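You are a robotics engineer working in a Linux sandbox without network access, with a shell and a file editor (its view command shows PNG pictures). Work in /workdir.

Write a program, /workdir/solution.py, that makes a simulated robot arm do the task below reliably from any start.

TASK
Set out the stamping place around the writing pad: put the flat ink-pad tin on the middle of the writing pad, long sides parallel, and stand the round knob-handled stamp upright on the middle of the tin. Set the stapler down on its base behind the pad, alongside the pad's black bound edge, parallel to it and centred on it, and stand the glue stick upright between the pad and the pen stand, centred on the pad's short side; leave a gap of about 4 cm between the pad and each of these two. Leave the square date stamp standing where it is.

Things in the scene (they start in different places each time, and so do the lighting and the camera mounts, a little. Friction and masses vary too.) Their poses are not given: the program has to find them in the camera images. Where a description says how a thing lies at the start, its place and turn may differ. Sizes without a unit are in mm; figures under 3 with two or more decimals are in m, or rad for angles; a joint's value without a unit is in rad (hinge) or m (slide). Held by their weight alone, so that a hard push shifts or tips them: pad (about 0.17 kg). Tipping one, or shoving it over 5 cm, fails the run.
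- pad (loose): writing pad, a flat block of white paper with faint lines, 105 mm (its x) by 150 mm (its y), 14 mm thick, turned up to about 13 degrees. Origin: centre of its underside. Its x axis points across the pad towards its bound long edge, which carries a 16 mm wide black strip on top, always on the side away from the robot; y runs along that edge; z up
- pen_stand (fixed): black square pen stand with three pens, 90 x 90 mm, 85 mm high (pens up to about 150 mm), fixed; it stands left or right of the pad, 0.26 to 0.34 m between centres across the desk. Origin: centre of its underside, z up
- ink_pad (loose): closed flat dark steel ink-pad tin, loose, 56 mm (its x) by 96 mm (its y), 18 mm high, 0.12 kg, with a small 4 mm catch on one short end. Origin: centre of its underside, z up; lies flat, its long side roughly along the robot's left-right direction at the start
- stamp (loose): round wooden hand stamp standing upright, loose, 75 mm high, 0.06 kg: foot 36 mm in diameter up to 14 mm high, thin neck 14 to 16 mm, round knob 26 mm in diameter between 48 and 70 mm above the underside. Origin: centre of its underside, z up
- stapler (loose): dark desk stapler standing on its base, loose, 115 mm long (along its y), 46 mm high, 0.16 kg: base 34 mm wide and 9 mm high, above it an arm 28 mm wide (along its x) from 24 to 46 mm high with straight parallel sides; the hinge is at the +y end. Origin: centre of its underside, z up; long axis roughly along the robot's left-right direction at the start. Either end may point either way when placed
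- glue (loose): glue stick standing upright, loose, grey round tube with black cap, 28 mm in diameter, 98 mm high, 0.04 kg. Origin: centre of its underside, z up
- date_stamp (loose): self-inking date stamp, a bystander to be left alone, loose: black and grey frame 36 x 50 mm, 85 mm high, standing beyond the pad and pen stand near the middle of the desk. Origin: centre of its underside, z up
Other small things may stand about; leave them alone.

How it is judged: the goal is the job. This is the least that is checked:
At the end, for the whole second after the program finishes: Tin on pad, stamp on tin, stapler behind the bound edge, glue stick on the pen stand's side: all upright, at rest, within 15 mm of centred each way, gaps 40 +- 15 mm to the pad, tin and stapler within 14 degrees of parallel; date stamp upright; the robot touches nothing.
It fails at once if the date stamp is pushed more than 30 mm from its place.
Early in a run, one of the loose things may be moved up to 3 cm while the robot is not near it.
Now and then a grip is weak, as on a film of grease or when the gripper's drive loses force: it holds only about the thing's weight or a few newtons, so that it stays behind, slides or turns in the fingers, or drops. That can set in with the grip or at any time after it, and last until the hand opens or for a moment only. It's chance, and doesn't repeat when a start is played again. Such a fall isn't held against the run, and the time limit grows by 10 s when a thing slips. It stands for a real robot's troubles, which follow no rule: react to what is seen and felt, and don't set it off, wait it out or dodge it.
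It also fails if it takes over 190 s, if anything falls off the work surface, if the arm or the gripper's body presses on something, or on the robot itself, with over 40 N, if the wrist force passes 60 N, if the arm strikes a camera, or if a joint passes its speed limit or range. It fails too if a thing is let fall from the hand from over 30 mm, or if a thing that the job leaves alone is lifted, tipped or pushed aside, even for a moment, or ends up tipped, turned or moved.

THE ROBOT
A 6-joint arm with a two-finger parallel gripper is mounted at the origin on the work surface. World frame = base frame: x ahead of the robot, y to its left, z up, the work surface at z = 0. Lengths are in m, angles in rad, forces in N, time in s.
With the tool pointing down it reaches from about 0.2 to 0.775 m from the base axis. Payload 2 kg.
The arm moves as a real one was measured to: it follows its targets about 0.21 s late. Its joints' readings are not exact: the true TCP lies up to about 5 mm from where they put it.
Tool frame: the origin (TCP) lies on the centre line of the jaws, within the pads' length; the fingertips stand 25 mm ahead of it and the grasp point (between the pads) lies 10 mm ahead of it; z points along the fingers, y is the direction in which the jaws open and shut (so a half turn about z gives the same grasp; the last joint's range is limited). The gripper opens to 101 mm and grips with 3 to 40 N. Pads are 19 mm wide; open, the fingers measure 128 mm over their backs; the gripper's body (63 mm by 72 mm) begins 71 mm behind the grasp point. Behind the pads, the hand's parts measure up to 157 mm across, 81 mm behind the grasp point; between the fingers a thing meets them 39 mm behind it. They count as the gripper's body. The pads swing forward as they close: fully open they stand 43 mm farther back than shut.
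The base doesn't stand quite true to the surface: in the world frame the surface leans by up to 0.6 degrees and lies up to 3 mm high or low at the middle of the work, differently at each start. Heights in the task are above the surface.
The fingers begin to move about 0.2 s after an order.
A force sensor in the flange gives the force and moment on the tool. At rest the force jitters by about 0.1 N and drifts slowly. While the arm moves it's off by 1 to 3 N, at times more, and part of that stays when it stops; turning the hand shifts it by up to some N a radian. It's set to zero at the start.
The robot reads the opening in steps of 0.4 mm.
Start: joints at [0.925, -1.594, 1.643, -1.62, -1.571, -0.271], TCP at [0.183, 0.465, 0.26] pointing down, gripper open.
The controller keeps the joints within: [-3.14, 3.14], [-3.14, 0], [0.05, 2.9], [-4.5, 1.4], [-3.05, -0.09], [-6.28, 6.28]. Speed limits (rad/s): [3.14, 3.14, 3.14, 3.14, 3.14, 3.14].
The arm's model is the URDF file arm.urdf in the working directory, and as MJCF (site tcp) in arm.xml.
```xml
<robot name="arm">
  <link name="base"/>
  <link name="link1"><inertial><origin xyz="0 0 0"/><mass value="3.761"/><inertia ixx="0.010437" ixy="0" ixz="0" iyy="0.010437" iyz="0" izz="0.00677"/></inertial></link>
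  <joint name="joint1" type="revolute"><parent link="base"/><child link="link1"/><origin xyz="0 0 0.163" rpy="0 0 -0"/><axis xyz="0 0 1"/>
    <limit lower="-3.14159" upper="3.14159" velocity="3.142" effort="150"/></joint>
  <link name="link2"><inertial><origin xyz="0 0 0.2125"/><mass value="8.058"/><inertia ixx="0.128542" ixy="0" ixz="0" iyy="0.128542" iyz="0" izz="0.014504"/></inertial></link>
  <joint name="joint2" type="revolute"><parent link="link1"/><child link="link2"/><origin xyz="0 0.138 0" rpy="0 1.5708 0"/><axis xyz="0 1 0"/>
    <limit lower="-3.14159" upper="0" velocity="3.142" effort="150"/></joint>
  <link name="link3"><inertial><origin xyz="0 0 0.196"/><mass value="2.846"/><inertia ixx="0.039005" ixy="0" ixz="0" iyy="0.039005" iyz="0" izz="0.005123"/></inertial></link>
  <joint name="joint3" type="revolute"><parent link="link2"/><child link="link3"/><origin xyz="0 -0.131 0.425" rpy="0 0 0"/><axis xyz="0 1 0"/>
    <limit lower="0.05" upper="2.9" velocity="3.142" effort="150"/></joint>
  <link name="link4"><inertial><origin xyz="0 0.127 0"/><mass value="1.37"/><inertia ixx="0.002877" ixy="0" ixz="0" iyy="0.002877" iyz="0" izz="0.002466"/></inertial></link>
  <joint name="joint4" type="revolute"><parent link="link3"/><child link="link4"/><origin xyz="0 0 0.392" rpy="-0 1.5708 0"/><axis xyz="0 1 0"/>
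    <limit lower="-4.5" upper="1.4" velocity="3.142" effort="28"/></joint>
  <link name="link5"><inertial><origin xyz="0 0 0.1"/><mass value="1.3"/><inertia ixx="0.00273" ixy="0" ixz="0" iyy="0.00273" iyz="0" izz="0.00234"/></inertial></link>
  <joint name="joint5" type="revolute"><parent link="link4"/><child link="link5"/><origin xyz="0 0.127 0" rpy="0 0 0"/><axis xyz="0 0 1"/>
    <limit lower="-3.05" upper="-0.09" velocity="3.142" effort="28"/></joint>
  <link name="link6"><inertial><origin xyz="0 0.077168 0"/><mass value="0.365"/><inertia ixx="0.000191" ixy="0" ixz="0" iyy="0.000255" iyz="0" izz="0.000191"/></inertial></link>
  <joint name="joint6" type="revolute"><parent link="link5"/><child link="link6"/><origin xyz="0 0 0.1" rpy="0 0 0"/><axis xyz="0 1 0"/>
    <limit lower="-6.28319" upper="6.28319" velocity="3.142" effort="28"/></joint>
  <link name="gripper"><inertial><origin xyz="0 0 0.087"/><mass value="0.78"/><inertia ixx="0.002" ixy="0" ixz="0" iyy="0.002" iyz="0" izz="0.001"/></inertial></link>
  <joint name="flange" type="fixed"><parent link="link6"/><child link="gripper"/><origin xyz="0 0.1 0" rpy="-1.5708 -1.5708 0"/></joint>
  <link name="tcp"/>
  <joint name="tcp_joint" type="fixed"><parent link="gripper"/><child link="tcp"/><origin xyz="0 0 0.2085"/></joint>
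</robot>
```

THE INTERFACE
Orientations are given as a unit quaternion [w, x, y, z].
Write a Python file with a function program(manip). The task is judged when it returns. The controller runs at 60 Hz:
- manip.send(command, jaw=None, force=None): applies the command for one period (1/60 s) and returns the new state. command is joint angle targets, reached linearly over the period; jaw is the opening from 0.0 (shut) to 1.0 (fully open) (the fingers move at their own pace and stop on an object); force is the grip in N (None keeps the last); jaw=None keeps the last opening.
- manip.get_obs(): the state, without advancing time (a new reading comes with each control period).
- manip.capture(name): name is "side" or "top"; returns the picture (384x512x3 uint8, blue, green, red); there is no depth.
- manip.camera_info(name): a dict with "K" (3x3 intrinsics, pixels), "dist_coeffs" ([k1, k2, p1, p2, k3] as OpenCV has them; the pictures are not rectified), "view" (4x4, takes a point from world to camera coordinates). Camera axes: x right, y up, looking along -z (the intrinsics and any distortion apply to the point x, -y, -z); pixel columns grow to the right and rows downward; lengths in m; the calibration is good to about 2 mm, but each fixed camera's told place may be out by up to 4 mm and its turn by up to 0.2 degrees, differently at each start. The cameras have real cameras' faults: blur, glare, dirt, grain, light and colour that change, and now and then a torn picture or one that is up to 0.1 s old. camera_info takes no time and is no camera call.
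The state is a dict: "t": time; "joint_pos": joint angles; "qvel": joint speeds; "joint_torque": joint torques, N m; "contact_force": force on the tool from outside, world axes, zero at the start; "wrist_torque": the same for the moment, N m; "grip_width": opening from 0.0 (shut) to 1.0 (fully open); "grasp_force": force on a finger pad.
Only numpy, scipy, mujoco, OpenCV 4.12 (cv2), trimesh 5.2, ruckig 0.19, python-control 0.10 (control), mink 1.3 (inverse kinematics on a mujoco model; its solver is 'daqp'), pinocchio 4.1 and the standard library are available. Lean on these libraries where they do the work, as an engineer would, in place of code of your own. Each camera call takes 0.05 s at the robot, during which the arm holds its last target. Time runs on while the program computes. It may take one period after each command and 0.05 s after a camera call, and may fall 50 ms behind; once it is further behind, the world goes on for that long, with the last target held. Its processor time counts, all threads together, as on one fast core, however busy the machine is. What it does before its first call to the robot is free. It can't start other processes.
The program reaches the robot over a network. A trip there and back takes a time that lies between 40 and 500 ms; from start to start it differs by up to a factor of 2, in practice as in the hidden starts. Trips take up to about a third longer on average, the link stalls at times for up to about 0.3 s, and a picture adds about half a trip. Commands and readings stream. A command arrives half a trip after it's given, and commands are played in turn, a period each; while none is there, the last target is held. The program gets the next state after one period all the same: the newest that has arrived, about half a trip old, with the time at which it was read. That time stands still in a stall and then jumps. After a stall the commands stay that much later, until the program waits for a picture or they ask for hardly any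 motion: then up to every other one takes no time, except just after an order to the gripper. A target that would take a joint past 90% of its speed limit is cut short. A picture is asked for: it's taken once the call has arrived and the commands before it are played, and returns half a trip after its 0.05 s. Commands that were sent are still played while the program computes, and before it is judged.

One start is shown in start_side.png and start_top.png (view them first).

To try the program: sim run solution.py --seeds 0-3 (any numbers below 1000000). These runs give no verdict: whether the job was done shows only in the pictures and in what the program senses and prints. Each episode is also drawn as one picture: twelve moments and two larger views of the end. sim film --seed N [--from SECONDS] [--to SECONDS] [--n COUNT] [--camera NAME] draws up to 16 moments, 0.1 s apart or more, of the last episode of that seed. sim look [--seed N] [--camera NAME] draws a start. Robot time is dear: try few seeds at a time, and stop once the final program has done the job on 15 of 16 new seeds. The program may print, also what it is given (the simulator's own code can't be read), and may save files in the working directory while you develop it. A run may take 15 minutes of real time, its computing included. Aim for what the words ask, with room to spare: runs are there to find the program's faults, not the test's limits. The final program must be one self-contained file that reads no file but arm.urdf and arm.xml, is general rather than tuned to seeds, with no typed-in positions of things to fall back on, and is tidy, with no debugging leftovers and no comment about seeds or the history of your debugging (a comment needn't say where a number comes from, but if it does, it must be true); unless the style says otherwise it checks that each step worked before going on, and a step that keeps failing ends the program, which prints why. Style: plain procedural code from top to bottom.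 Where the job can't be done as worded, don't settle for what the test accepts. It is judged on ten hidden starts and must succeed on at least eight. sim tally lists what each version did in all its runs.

View /workdir/start_side.png

View /workdir/start_top.png

```bash
cd /workdir; ls -la; cat arm.xml; sim --help; sim run --help; sim look --help; sim film --help; nproc; python --version
```

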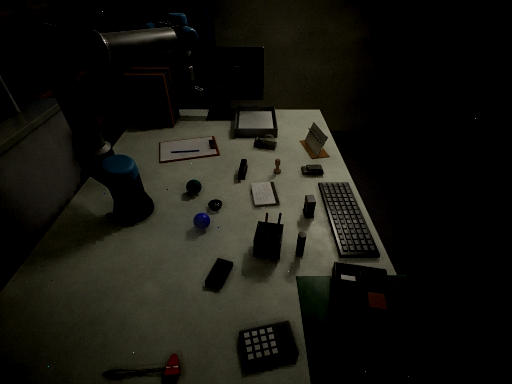

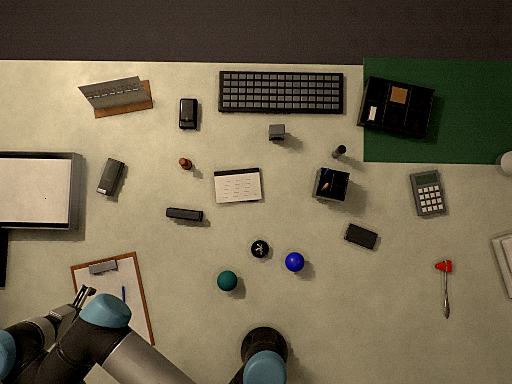

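```text
total 524
drwxr-xr-x  3 agent agent   4096 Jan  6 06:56 .
drwxr-xr-x 23 root  root    4096 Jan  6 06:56 ..
-rw-r--r--  1 agent agent   2854 Jan  1  1970 arm.urdf
-rw-r--r--  1 agent agent   1909 Jan  1  1970 arm.xml
drwxr-xr-x  2 agent agent   4096 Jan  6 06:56 pics
-rw-r--r--  1 agent agent 153365 Jan  1  1970 start_side.png
-rw-r--r--  1 agent agent 357893 Jan  1  1970 start_top.png
<mujoco model="arm">
  <compiler angle="radian" eulerseq="XYZ"/>
  <worldbody>
    <body name="link1" pos="0 0 0.163" euler="0 0 -0">
      <joint name="joint1" axis="0 0 1" range="-3.14159 3.14159" armature="2.91"/>
      <inertial pos="0 0 0" mass="3.761" fullinertia="0.010437 0.010437 0.00677 0 0 0"/>
      <body name="link2" pos="0 0.138 0" euler="0 1.5708 0">
        <joint name="joint2" axis="0 1 0" range="-3.14159 0" armature="2.91"/>
        <inertial pos="0 0 0.2125" mass="8.058" fullinertia="0.128542 0.128542 0.014504 0 0 0"/>
        <body name="link3" pos="0 -0.131 0.425" euler="0 0 0">
          <joint name="joint3" axis="0 1 0" range="0.05 2.9" armature="2.58"/>
          <inertial pos="0 0 0.196" mass="2.846" fullinertia="0.039005 0.039005 0.005123 0 0 0"/>
          <body name="link4" pos="0 0 0.392" euler="-0 1.5708 0">
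            <joint name="joint4" axis="0 1 0" range="-4.5 1.4" armature="0.302"/>
            <inertial pos="0 0.127 0" mass="1.37" fullinertia="0.002877 0.002877 0.002466 0 0 0"/>
            <body name="link5" pos="0 0.127 0" euler="0 0 0">
              <joint name="joint5" axis="0 0 1" range="-3.05 -0.09" armature="0.297"/>
              <inertial pos="0 0 0.1" mass="1.3" fullinertia="0.00273 0.00273 0.00234 0 0 0"/>
              <body name="link6" pos="0 0 0.1" euler="0 0 0">
                <joint name="joint6" axis="0 1 0" range="-6.28319 6.28319" armature="0.292"/>
                <inertial pos="0 0.077168 0" mass="0.365" fullinertia="0.000191 0.000255 0.000191 0 0 0"/>
                <body name="gripper" pos="0 0.1 0" euler="-1.5708 -1.5708 0">
                  <inertial pos="0 0 0.087" mass="0.78" diaginertia="0.002 0.002 0.001"/>
                  <site name="tcp" pos="0 0 0.2085"/>
                </body>
              </body>
            </body>
          </body>
        </body>
      </body>
    </body>
  </worldbody>
</mujoco>usage: sim [-h] {run,look,film,tally} ...

positional arguments:
  {run,look,film,tally}

options:
  -h, --help            show this help message and exit
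usage: sim run [-h] [--seeds SEEDS] [--film] program

positional arguments:
  program

options:
  -h, --help     show this help message and exit
  --seeds SEEDS
  --film
usage: sim look [-h] [--seed SEED] [--camera CAMERA]

options:
  -h, --help       show this help message and exit
  --seed SEED
  --camera CAMERA
usage: sim film [-h] [--seed SEED] [--from START] [--to STOP] [--n N]
                [--camera CAMERA]

options:
  -h, --help       show this help message and exit
  --seed SEED
  --from START
  --to STOP
  --n N
  --camera CAMERA
4
Python 3.13.15
```

```bash
cd /workdir; for s in 0 1 2 3; do sim look --seed $s; done; ls -la pics; sim tally; python -c "import matplotlib; print('mpl')"; pip list 2>/dev/null
```

```bash
cd /workdir; python -c "
import cv2,numpy as np
a=cv2.imread('start_top.png')[90:300,80:420];cv2.imwrite('/tmp/a.png',cv2.resize(a,None,fx=4,fy=4,interpolation=cv2.INTER_CUBIC))
a=cv2.imread('start_side.png')[110:310,150:380];a=(255*(a/255.)**.5).astype('uint8');cv2.imwrite('/tmp/b.png',cv2.resize(a,None,fx=5,fy=5,interpolation=cv2.INTER_CUBIC))"
```

View /tmp/a.png

View /tmp/b.png

```text
picture: /workdir/pics/look_1.png
picture: /workdir/pics/look_2.png
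picture: /workdir/pics/look_3.png
picture: /workdir/pics/look_4.png
total 832
drwxr-xr-x 2 agent agent   4096 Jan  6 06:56 .
drwxr-xr-x 3 agent agent   4096 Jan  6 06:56 ..
-rw-r--r-- 1 agent agent 226415 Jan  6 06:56 look_1.png
-rw-r--r-- 1 agent agent 207560 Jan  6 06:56 look_2.png
-rw-r--r-- 1 agent agent 223331 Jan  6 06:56 look_3.png
-rw-r--r-- 1 agent agent 179809 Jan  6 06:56 look_4.png
no runs yet
mpl
```

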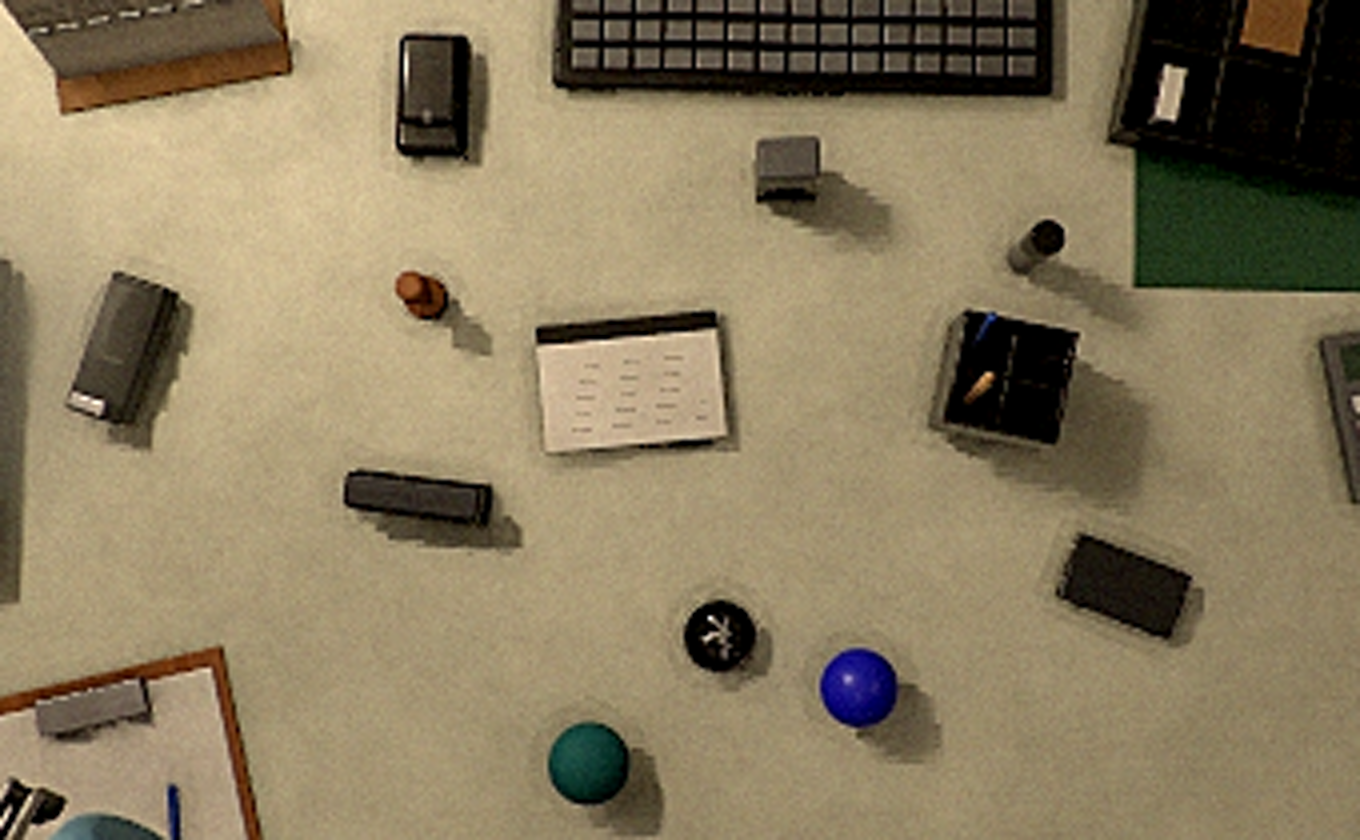

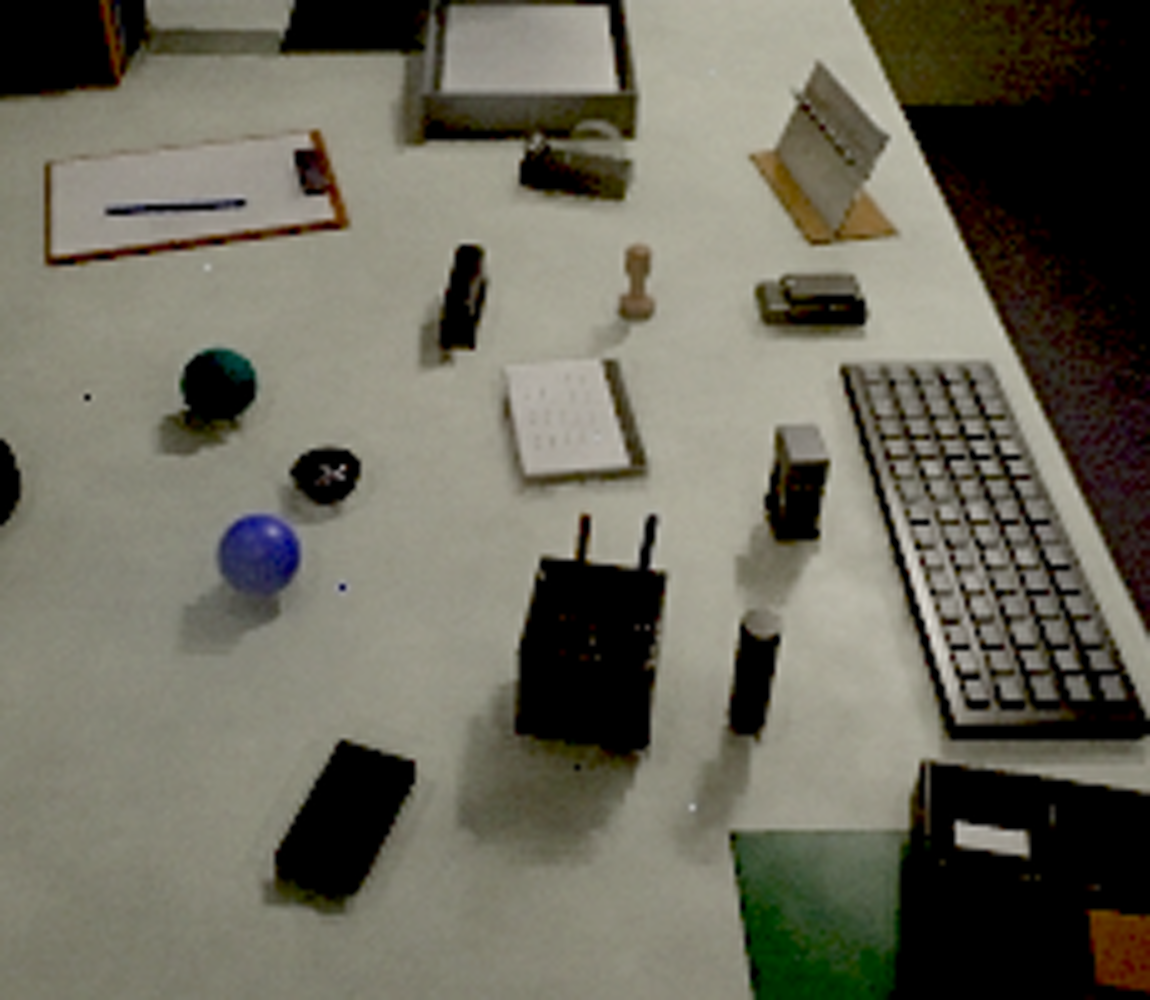

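View /workdir/pics/look_1.png

View /workdir/pics/look_2.png

View /workdir/pics/look_3.png

View /workdir/pics/look_4.png

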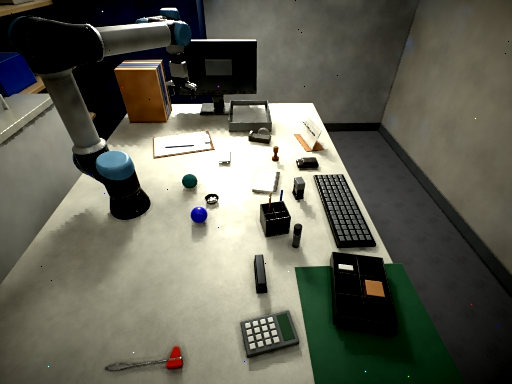

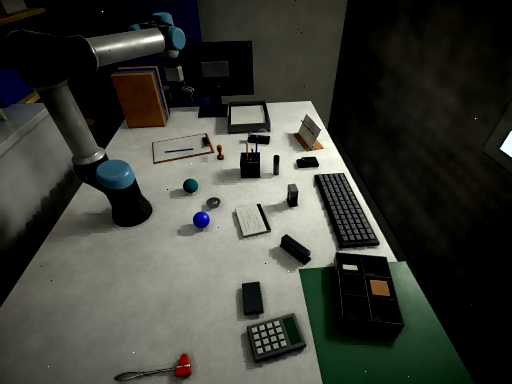

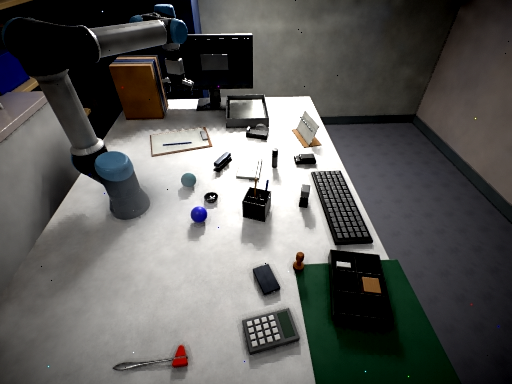

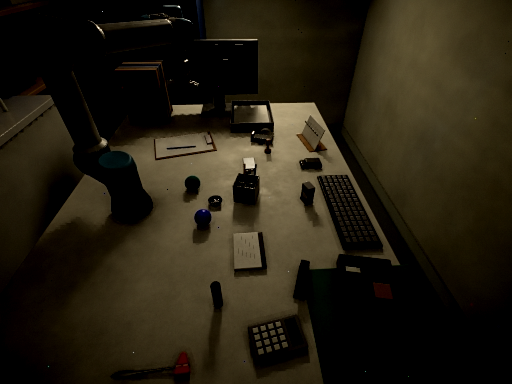

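```bash
cd /workdir; mkdir -p looks; time (for s in $(seq 0 23); do for c in top side; do p=$(sim look --seed $s --camera $c | awk '{print $2}'); mv $p looks/${c}_$s.png; done; done); python -c "
import cv2,numpy as np
for k in range(2):
  ims=[cv2.imread(f'looks/top_{s}.png')[70:330] for s in range(12*k,12*k+12)]
  cv2.imwrite(f'/tmp/m{k}.png',np.vstack([np.hstack(ims[i:i+3]) for i in range(0,12,3)]))
"
```

View /tmp/m0.png

View /tmp/m1.png

```text

real	0m42.939s
user	0m1.200s
sys	0m0.293s
```

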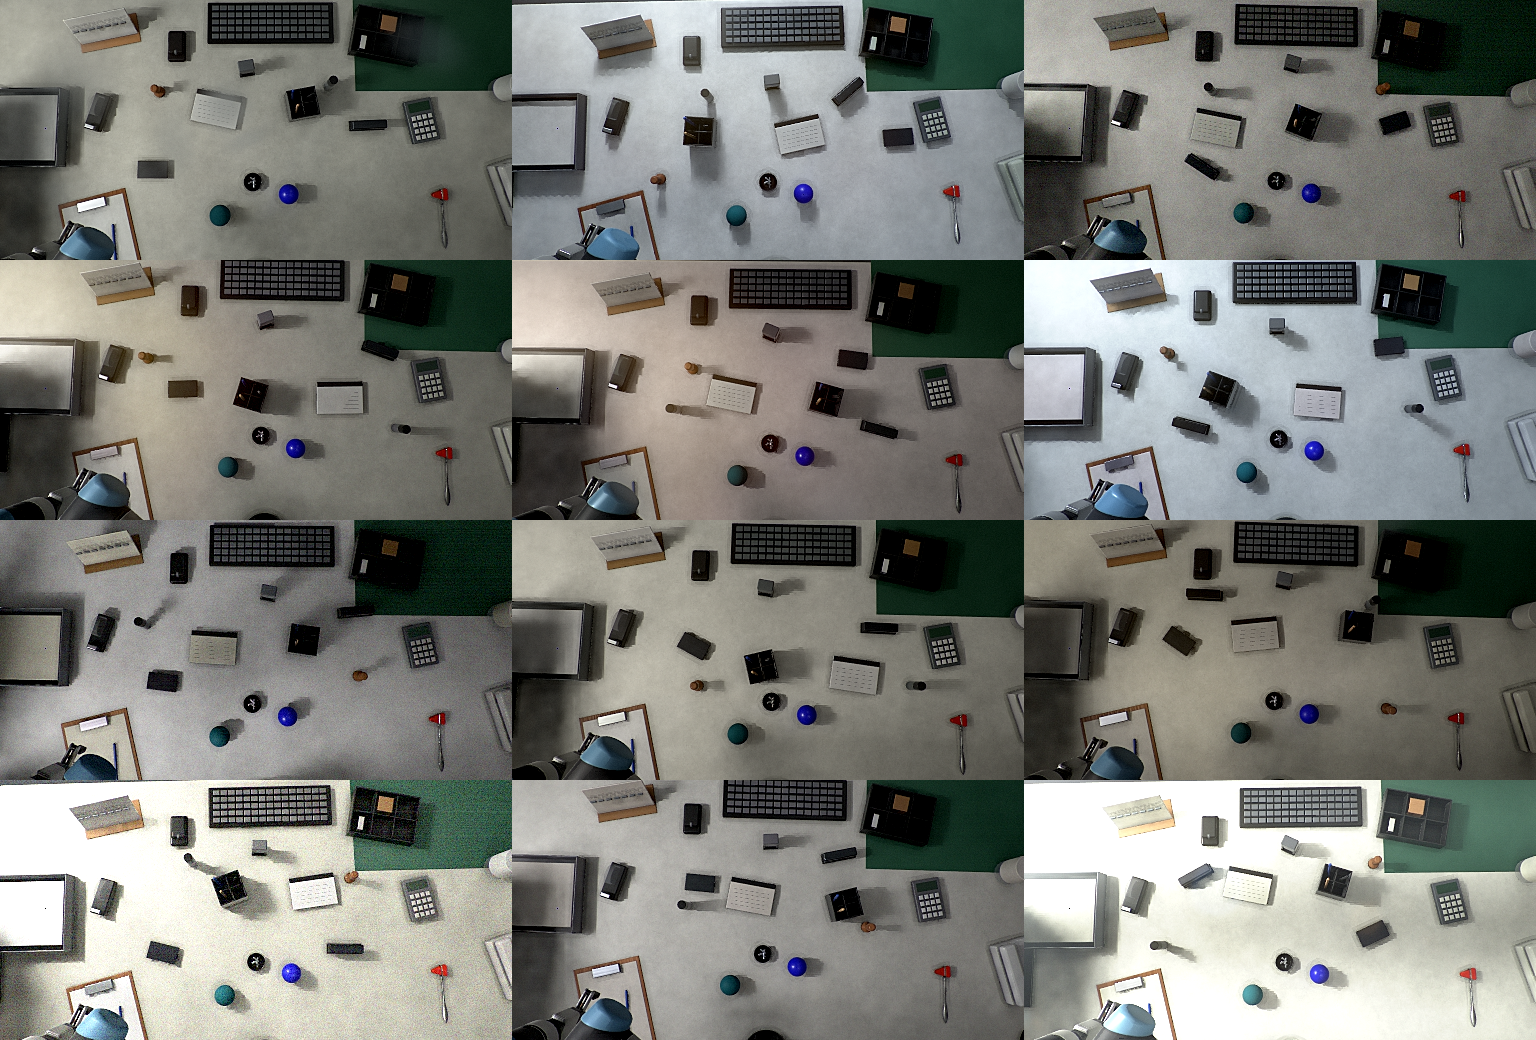

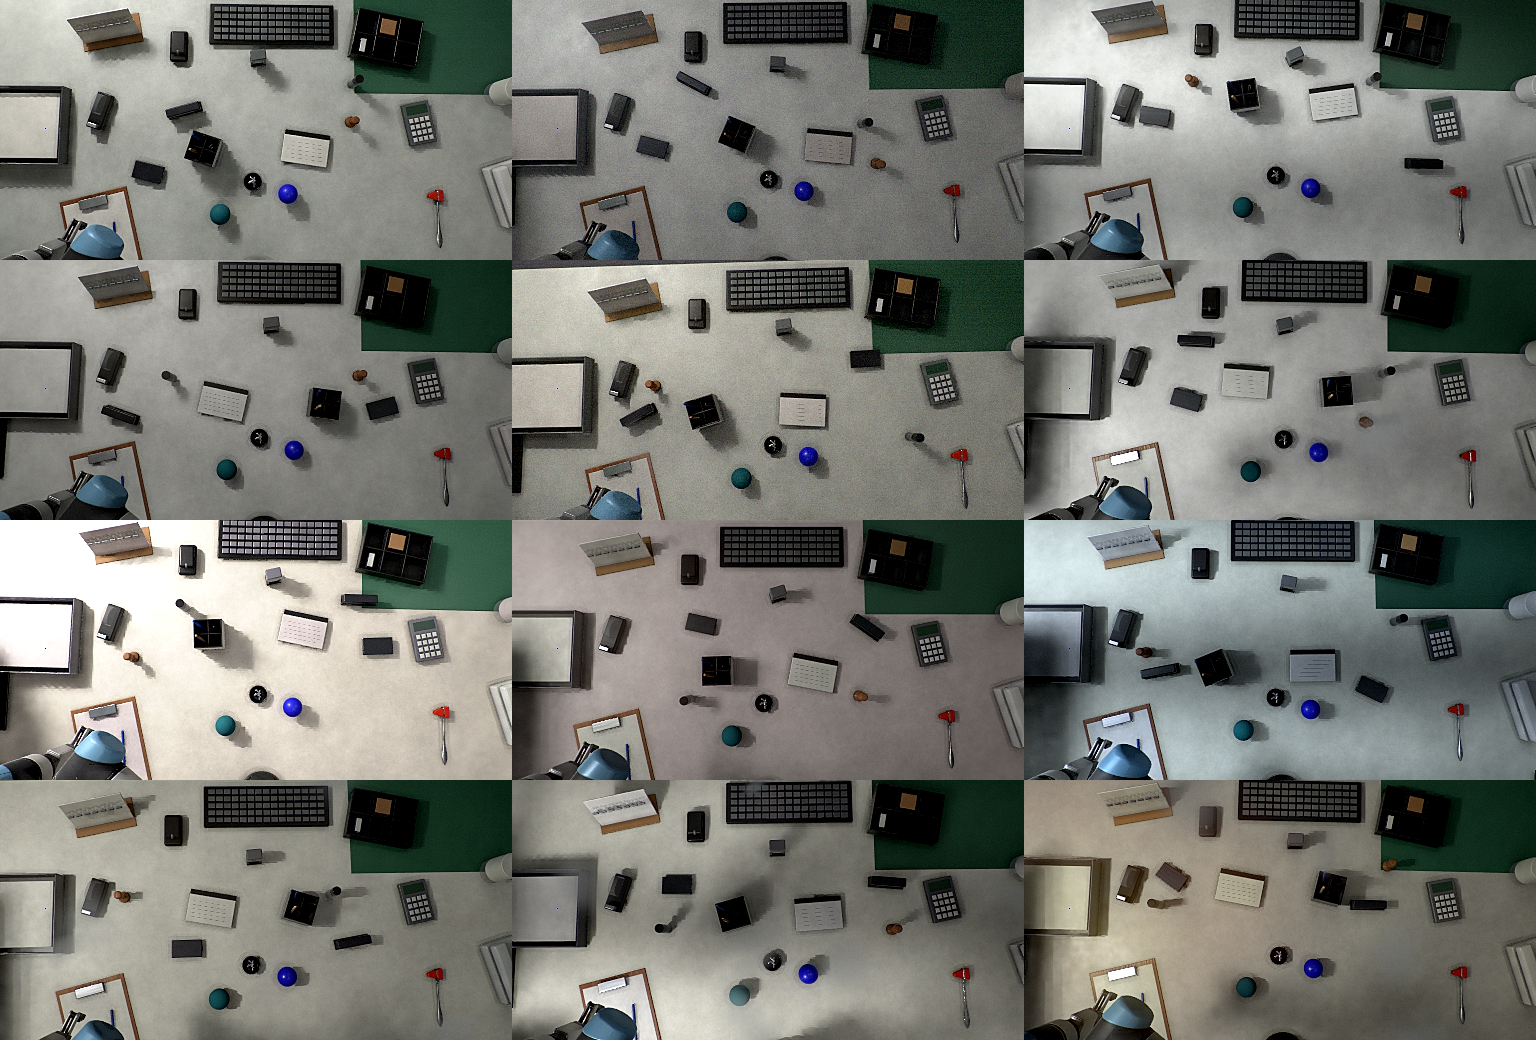

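```bash
cd /workdir; mkdir -p data dev; cat > dev/grab.py <<'E'
import numpy as np, pickle, time, os, glob
def program(manip):
    d={'info':{c:manip.camera_info(c) for c in('top','side')},'top':[],'side':[],'t':[]}
    for k in range(3):
        for c in('top','side'):
            d[c].append(manip.capture(c)); d['t'].append(manip.get_obs()['t'])
    n=len(glob.glob('/workdir/data/g_*.pkl'))
    pickle.dump(d,open(f'/workdir/data/g_{n:03d}.pkl','wb'))
    print(n,np.round(d['t'],2))
    if n==0: print(d['info'],manip.get_obs())
E
time sim run dev/grab.py --seeds 0-1; ls data pics
```

```text
seed 0: ran (3.64 s)
  peaks (forces smoothed over 0.04 s; joint_speed as a share of its limit): {'wrist_N': 0.03, 'joint_speed': 0.0}
  printed:
    1 [0.27 0.67 1.03 1.43 1.78 2.2 ]
seed 1: ran (3.12 s)
  peaks (forces smoothed over 0.04 s; joint_speed as a share of its limit): {'wrist_N': 0.02, 'joint_speed': 0.0}
  printed:
    0 [0.22 0.48 0.84 1.15 1.43 1.72]
    {'top': {'K': array([[370.96533333,   0.        , 257.036     ],
           [  0.        , 371.09866667, 191.57466667],
           [  0.        ,   0.        ,   1.        ]]), 'dist_coeffs': array([ 8.700e-03, -5.664e-02, -3.500e-04,  8.000e-05,  3.764e-02]), 'view': array([[-2.01714876e-02, -9.99796059e-01, -9.75941783e-04,
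             2.87285272e-02],
           [ 9.94996664e-01, -2.01701732e-02,  9.78509244e-02,
            -5.17729307e-01],
           [-9.78506535e-02,  1.00273989e-03,  9.95200605e-01,
            -1.19147945e+00],
           [ 0.00000000e+00,  0.00000000e+00,  0.00000000e+00,
             1.00000000e+00]])}, 'side': {'K': array([[278.592,   0.   , 259.244],
           [  0.   , 278.592, 194.86 ],
           [  0.   ,   0.   ,   1.   ]]), 'dist_coeffs': array([0., 0., 0., 0., 0.]), 'view': array([[ 0.99678481, -0.07459969, -0.02923932, -0.51502169],
           [ 0.07085729,  0.65033372,  0.75633676, -0.07563936],
           [-0.03740717, -0.75597681,  0.6535287 , -1.13406144],
           [ 0.        ,  0.        ,  0.        ,  1.        ]])}} {'t': 1.725, 'joint_pos': array([ 0.924708, -1.593924,  1.6434  , -1.620252, -1.570776, -0.27126 ]), 'qvel': array([-2.25528627e-04,  1.43166184e-03, -7.32065599e-05, -7.40285849e-06,
           -2.93851666e-04, -1.46340506e-03]), 'joint_torque': array([-2.24882982e-01, -2.12560969e+01, -2.25160171e+01, -2.40434165e+00,
            5.36474759e-04,  3.88090946e-03]), 'contact_force': array([-0.06369703, -0.07214945,  0.05233915]), 'wrist_torque': array([0.0004156 , 0.00332025, 0.00815954]), 'grasp_force': 0.0, 'grip_width': 1.0017857142857143}
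2 run
data:
g_000.pkl
g_001.pkl

pics:
look_1.png
look_2.png
look_3.png
look_4.png

real	0m3.456s
user	0m0.027s
sys	0m0.004s
```

```bash
cd /workdir; cat > dev/grab.py <<'E'
import numpy as np, pickle
def program(manip):
    d={'info':{c:manip.camera_info(c) for c in('top','side')},'top':[],'side':[],'t':[]}
    for k in range(2):
        for c in('top','side'):
            d[c].append(manip.capture(c)); d['t'].append(manip.get_obs()['t'])
    n=int(abs(d['info']['top']['view'][0,3])*1e9)%100000
    pickle.dump(d,open(f'/workdir/data/r_{n}.pkl','wb'))
    print('id',n,np.round(d['t'],2))
E
sim run dev/grab.py --seeds 2-31 > /tmp/o.txt; python - <<'E'
import re,os
t=open('/tmp/o.txt').read()
for s,n,ts in re.findall(r'seed (\d+):.*?id (\d+) (\[.*?\])',t,re.S):
    os.rename(f'data/r_{n}.pkl',f'data/s_{int(s):03d}.pkl'); print(s,ts)
os.rename('data/g_001.pkl','data/s_000.pkl');os.rename('data/g_000.pkl','data/s_001.pkl')
import pickle,glob,numpy as np
np.set_printoptions(precision=3,suppress=True)
for f in sorted(glob.glob('data/s_*'))[:8]:
    d=pickle.load(open(f,'rb'))
    print([np.linalg.inv(d['info'][c]['view'])[:3,3] for c in('top','side')],d['info']['top']['K'][0,0],d['info']['side']['K'][0,0],d['info']['side']['dist_coeffs'])
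E
```

```text
2 [0.28 0.62 0.95 1.33]
3 [0.28 0.62 1.06 1.43]
4 [0.22 0.52 0.79 1.06]
5 [0.42 0.71 1.   1.31]
6 [0.23 0.58 0.92 1.41]
7 [0.22 0.52 0.81 1.09]
8 [0.24 0.57 0.85 1.12]
9 [0.21 0.49 0.72 1.02]
10 [0.19 0.45 0.75 1.12]
11 [0.26 0.54 0.92 1.23]
12 [0.24 0.69 1.07 1.51]
13 [0.23 0.6  0.95 1.23]
14 [0.21 0.52 0.82 1.08]
15 [0.25 0.61 0.95 1.31]
16 [0.28 0.55 0.83 1.21]
17 [0.18 0.46 0.69 1.02]
18 [0.26 0.56 0.9  1.2 ]
19 [0.28 0.66 0.98 1.38]
20 [0.28 0.65 1.   1.37]
21 [0.18 0.48 0.86 1.12]
22 [0.27 0.61 0.91 1.26]
23 [0.27 0.62 0.99 1.37]
24 [0.23 0.6  0.93 1.29]
25 [0.27 0.68 1.   1.38]
26 [0.22 0.5  0.8  1.1 ]
27 [0.22 0.62 0.99 1.32]
28 [0.19 0.43 0.68 0.9 ]
29 [0.29 0.67 1.14 1.61]
30 [0.25 0.59 0.92 1.24]
31 [0.2  0.47 0.78 1.  ]
[array([0.404, 0.002, 1.216]), array([ 0.47 , -0.866,  0.766])] 370.9653333333333 278.592 [0. 0. 0. 0. 0.]
[array([0.399, 0.019, 1.236]), array([ 0.476, -0.847,  0.783])] 370.9653333333333 278.592 [0. 0. 0. 0. 0.]
[array([0.396, 0.028, 1.238]), array([ 0.464, -0.85 ,  0.797])] 370.9653333333333 278.592 [0. 0. 0. 0. 0.]
[array([0.4  , 0.016, 1.237]), array([ 0.442, -0.842,  0.763])] 370.9653333333333 278.592 [0. 0. 0. 0. 0.]
[array([0.397, 0.008, 1.244]), array([ 0.49 , -0.872,  0.802])] 370.9653333333333 278.592 [0. 0. 0. 0. 0.]
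[array([0.398, 0.021, 1.226]), array([ 0.454, -0.857,  0.779])] 370.9653333333333 278.592 [0. 0. 0. 0. 0.]
[array([0.435, 0.003, 1.231]), array([ 0.477, -0.864,  0.781])] 370.9653333333333 278.592 [0. 0. 0. 0. 0.]
[array([0.38 , 0.001, 1.22 ]), array([ 0.449, -0.873,  0.782])] 370.9653333333333 278.592 [0. 0. 0. 0. 0.]
```

```bash
cd /workdir; cat > dev/v.py <<'E'
import cv2,numpy as np,pickle,sys
rows=[]
for s in map(int,sys.argv[1:]):
    d=pickle.load(open(f'data/s_{s:03d}.pkl','rb'))
    def g(a):
        a=np.mean(a,0); return a
    t=g(d['top'])[105:285,90:430]; sd=g(d['side'])[125:325,180:340]
    f=lambda a:(255*np.clip(a/np.percentile(a,97),0,1)**.6).astype('uint8')
    t=cv2.resize(f(t),None,fx=3,fy=3,interpolation=cv2.INTER_CUBIC); sd=cv2.resize(f(sd),(432,540),interpolation=cv2.INTER_CUBIC)
    rows.append(np.hstack([t,sd]))
cv2.imwrite('/tmp/v.png',np.vstack(rows))
E
python dev/v.py 0 8 6; cp /tmp/v.png /tmp/v1.png;  python dev/v.py 11 23 3
```

View /tmp/v1.png

View /tmp/v.png

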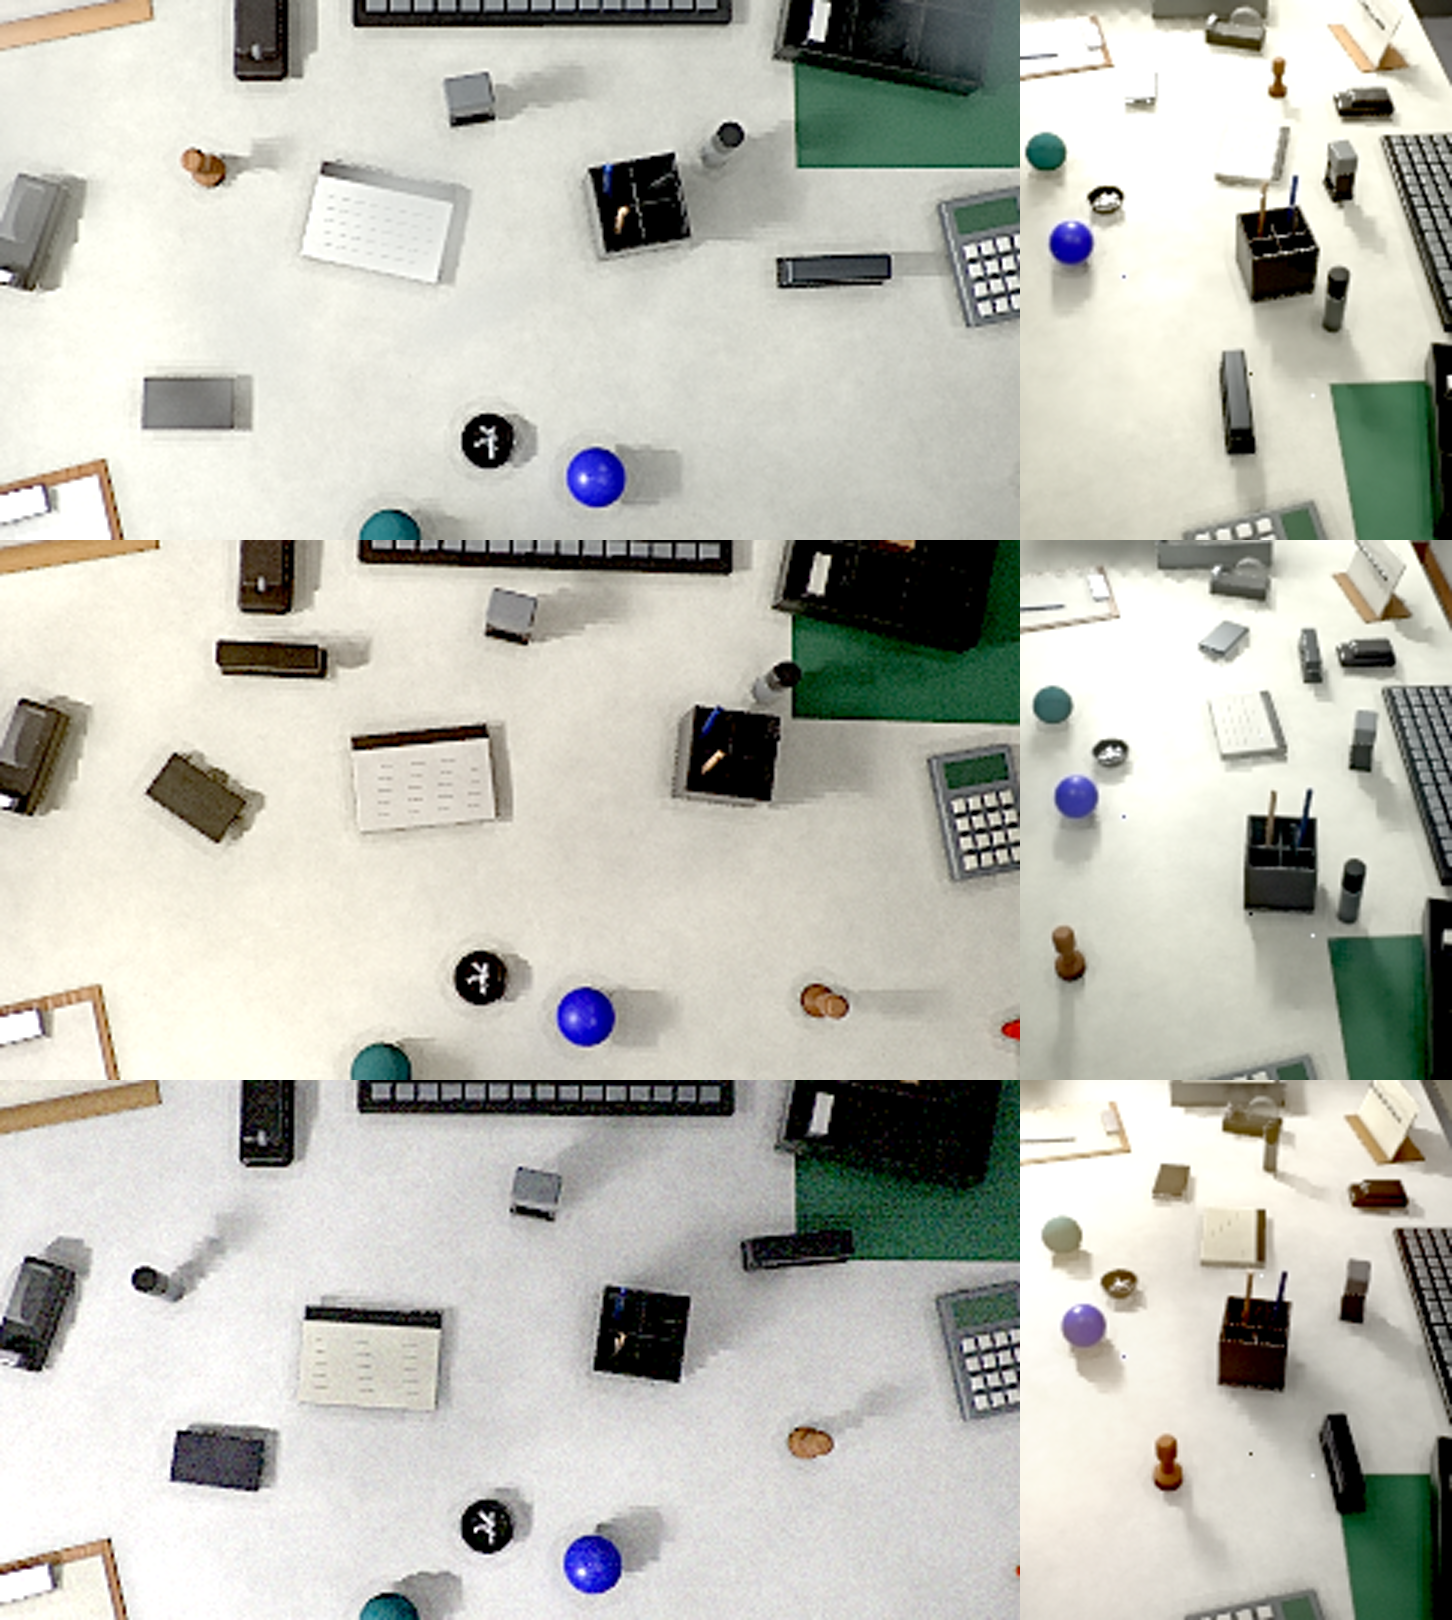

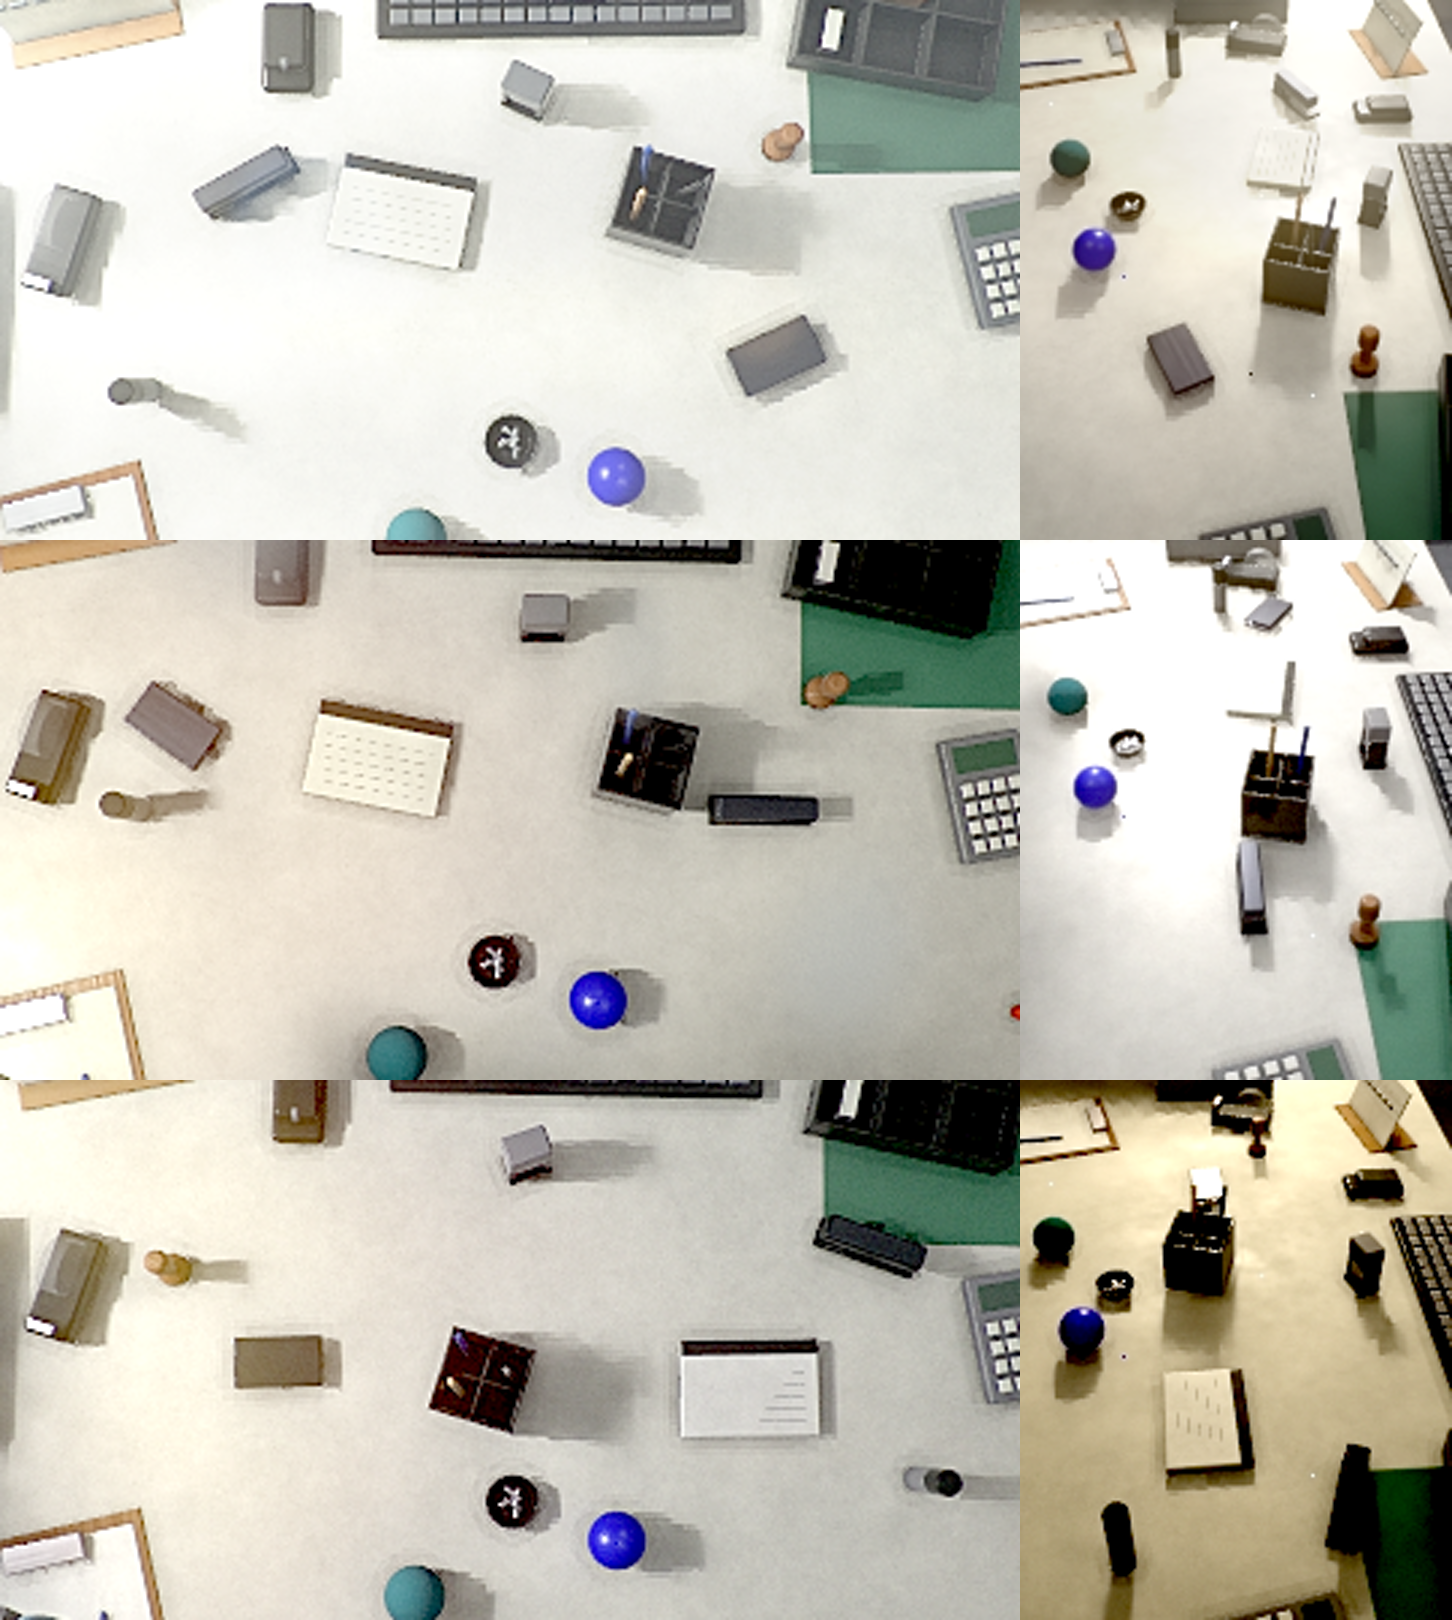

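```bash
cd /workdir; cat > dev/probe.py <<'E'
import numpy as np, pickle, mujoco, mink, time
from scipy.spatial.transform import Rotation as Ro
M=mujoco.MjModel.from_xml_path('arm.xml'); C=mink.Configuration(M)
T=mink.FrameTask('tcp','site',1.,1.)
def fk(q):
    C.update(q); return C.get_transform_frame_to_world('tcp','site').as_matrix()
def ik(p,R,q):
    C.update(q); T.set_target(mink.SE3.from_rotation_and_translation(mink.SO3.from_matrix(R),np.array(p)))
    for i in range(30):
        v=mink.solve_ik(C,[T],1.,'daqp',1e-6); C.integrate_inplace(v*min(1,.3/max(1e-9,abs(v).max())),1.)
        if abs(v).max()<1e-4:break
    return C.q
def program(m):
    log=[];pics=[]
    q=m.get_obs()['joint_pos'].copy(); print(fk(q).round(3))
    def send(qq,tag='',**k):
        o=m.send(qq,**k); log.append((tag,o['t'],fk(qq)[:3,3],fk(o['joint_pos'])[:3,3],o['contact_force'],o['grip_width'],o['grasp_force'],o['wrist_torque'])); return o
    def mj(q0,q1,d):
        for s in np.linspace(0,1,int(d*60)): send(q0+(q1-q0)*(10*s**3-15*s**4+6*s**5),'mv')
        return q1
    def wait(d,**k):
        for i in range(int(d*60)): o=send(q,'w',**k)
        return o
    R=np.array([[0,1,0],[1,0,0],[0,0,-1.]])
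    q1=ik([.4,0,.3],R,q); q1=ik([.42,-.55,.42],R,q1); print(q1)
    q=mj(q,q1,3)
    for j in(1,.55,.28,0):
        wait(1.2,jaw=j,force=20); pics.append((m.capture('side'),fk(q),j))
    q=mj(q,ik([.42,-.55,.42],Ro.from_euler('z',1.57).as_matrix()@R,q),1.5);wait(.4);pics.append((m.capture('side'),fk(q),0))
    q=mj(q,ik([.3,-.3,.2],R,q),2)
    for j,back in((0,0),(.28,.003),(.555,.01),(.8,.021),(1,.043)):
        z=.025-back+.016
        wait(1.,jaw=j)
        q=mj(q,ik([.3,-.3,z],R,q),1.2 if j==0 else .6); o=wait(.6); f0=o['contact_force'][2]
        while z>-.04:
            z-=.006/60; q=ik([.3,-.3,z],R,q); o=send(q,f'p{j}')
            if o['contact_force'][2]-f0>3:break
        zc=fk(o['joint_pos'])[2,3]
        o=wait(.6); print(j,o['grip_width'],'contact',zc,'cmd',z,'rest',fk(o['joint_pos'])[2,3],o['contact_force'][2]-f0)
        q=mj(q,ik([.3,-.3,z+.015],R,q),.5)
    pickle.dump((log,pics,m.camera_info('side')),open('/workdir/data/probe.pkl','wb'))
E
sim run dev/probe.py --seeds 0; python - <<'E'
import pickle,numpy as np,cv2,matplotlib.pyplot as P
log,pics,info=pickle.load(open('data/probe.pkl','rb'))
t=np.array([l[1] for l in log]);f,a=P.subplots(4,1,figsize=(16,12),sharex=True)
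a[0].plot(t,[l[2][2] for l in log],t,[l[3][2] for l in log]);a[0].set_ylim(-.03,.06)
a[1].plot(t,[l[4] for l in log]);a[2].plot(t,[l[5] for l in log]);a[3].plot(t,[l[6] for l in log]);P.tight_layout();P.savefig('/tmp/p.png')
out=[]
for im,T,j in pics:
    def pr(p):
        c=info['view']@np.r_[p,1];u=info['K']@np.array([c[0],-c[1],-c[2]]);return u[:2]/u[2]
    u=pr(T[:3,3]).astype(int);o=u-[60,110]
    c=cv2.resize((255*(im[o[1]:o[1]+150,o[0]:o[0]+120]/255.)**.6).astype('uint8'),None,fx=4,fy=4,interpolation=cv2.INTER_CUBIC)
    for z in(.025,.01,-.029,-.071):
      for y in(-.078,-.04,0,.04,.078):
        v=(pr(T[:3,3]+T[:3,2]*z+np.array([y,0,0]))-o+.5)*4;cv2.circle(c,tuple(v.astype(int)),2,(0,0,255),-1)
    out.append(c)
out.append(out[0]*0)
cv2.imwrite('/tmp/g.png',np.vstack([np.hstack(out[:3]),np.hstack(out[3:])]))
E
```

View /tmp/p.png

View /tmp/g.png

```text
seed 0: stopped at 19.55 s: the force at the wrist passed 60 N (19.55 s)
  peaks (forces smoothed over 0.04 s; joint_speed as a share of its limit): {'wrist_N': 60.78, 'joint_speed': 0.6}
  printed:
    [[ 0.366  0.931 -0.     0.183]
     [ 0.931 -0.366 -0.     0.465]
     [-0.    -0.    -1.     0.26 ]
     [ 0.     0.     0.     1.   ]]
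    [-1.11348968 -0.90568582  0.27522198 -0.94033822 -1.57079962 -2.68428234]
seed 0 drawn, picture: /workdir/pics/film_33_0.png
1 run
Traceback (most recent call last):
  File "<stdin>", line 2, in <module>
FileNotFoundError: [Errno 2] No such file or directory: 'data/probe.pkl'
```

```text
The path /tmp/p.png does not exist. Please provide a valid path.
```

```text
The path /tmp/g.png does not exist. Please provide a valid path.
```

View /workdir/pics/film_33_0.png

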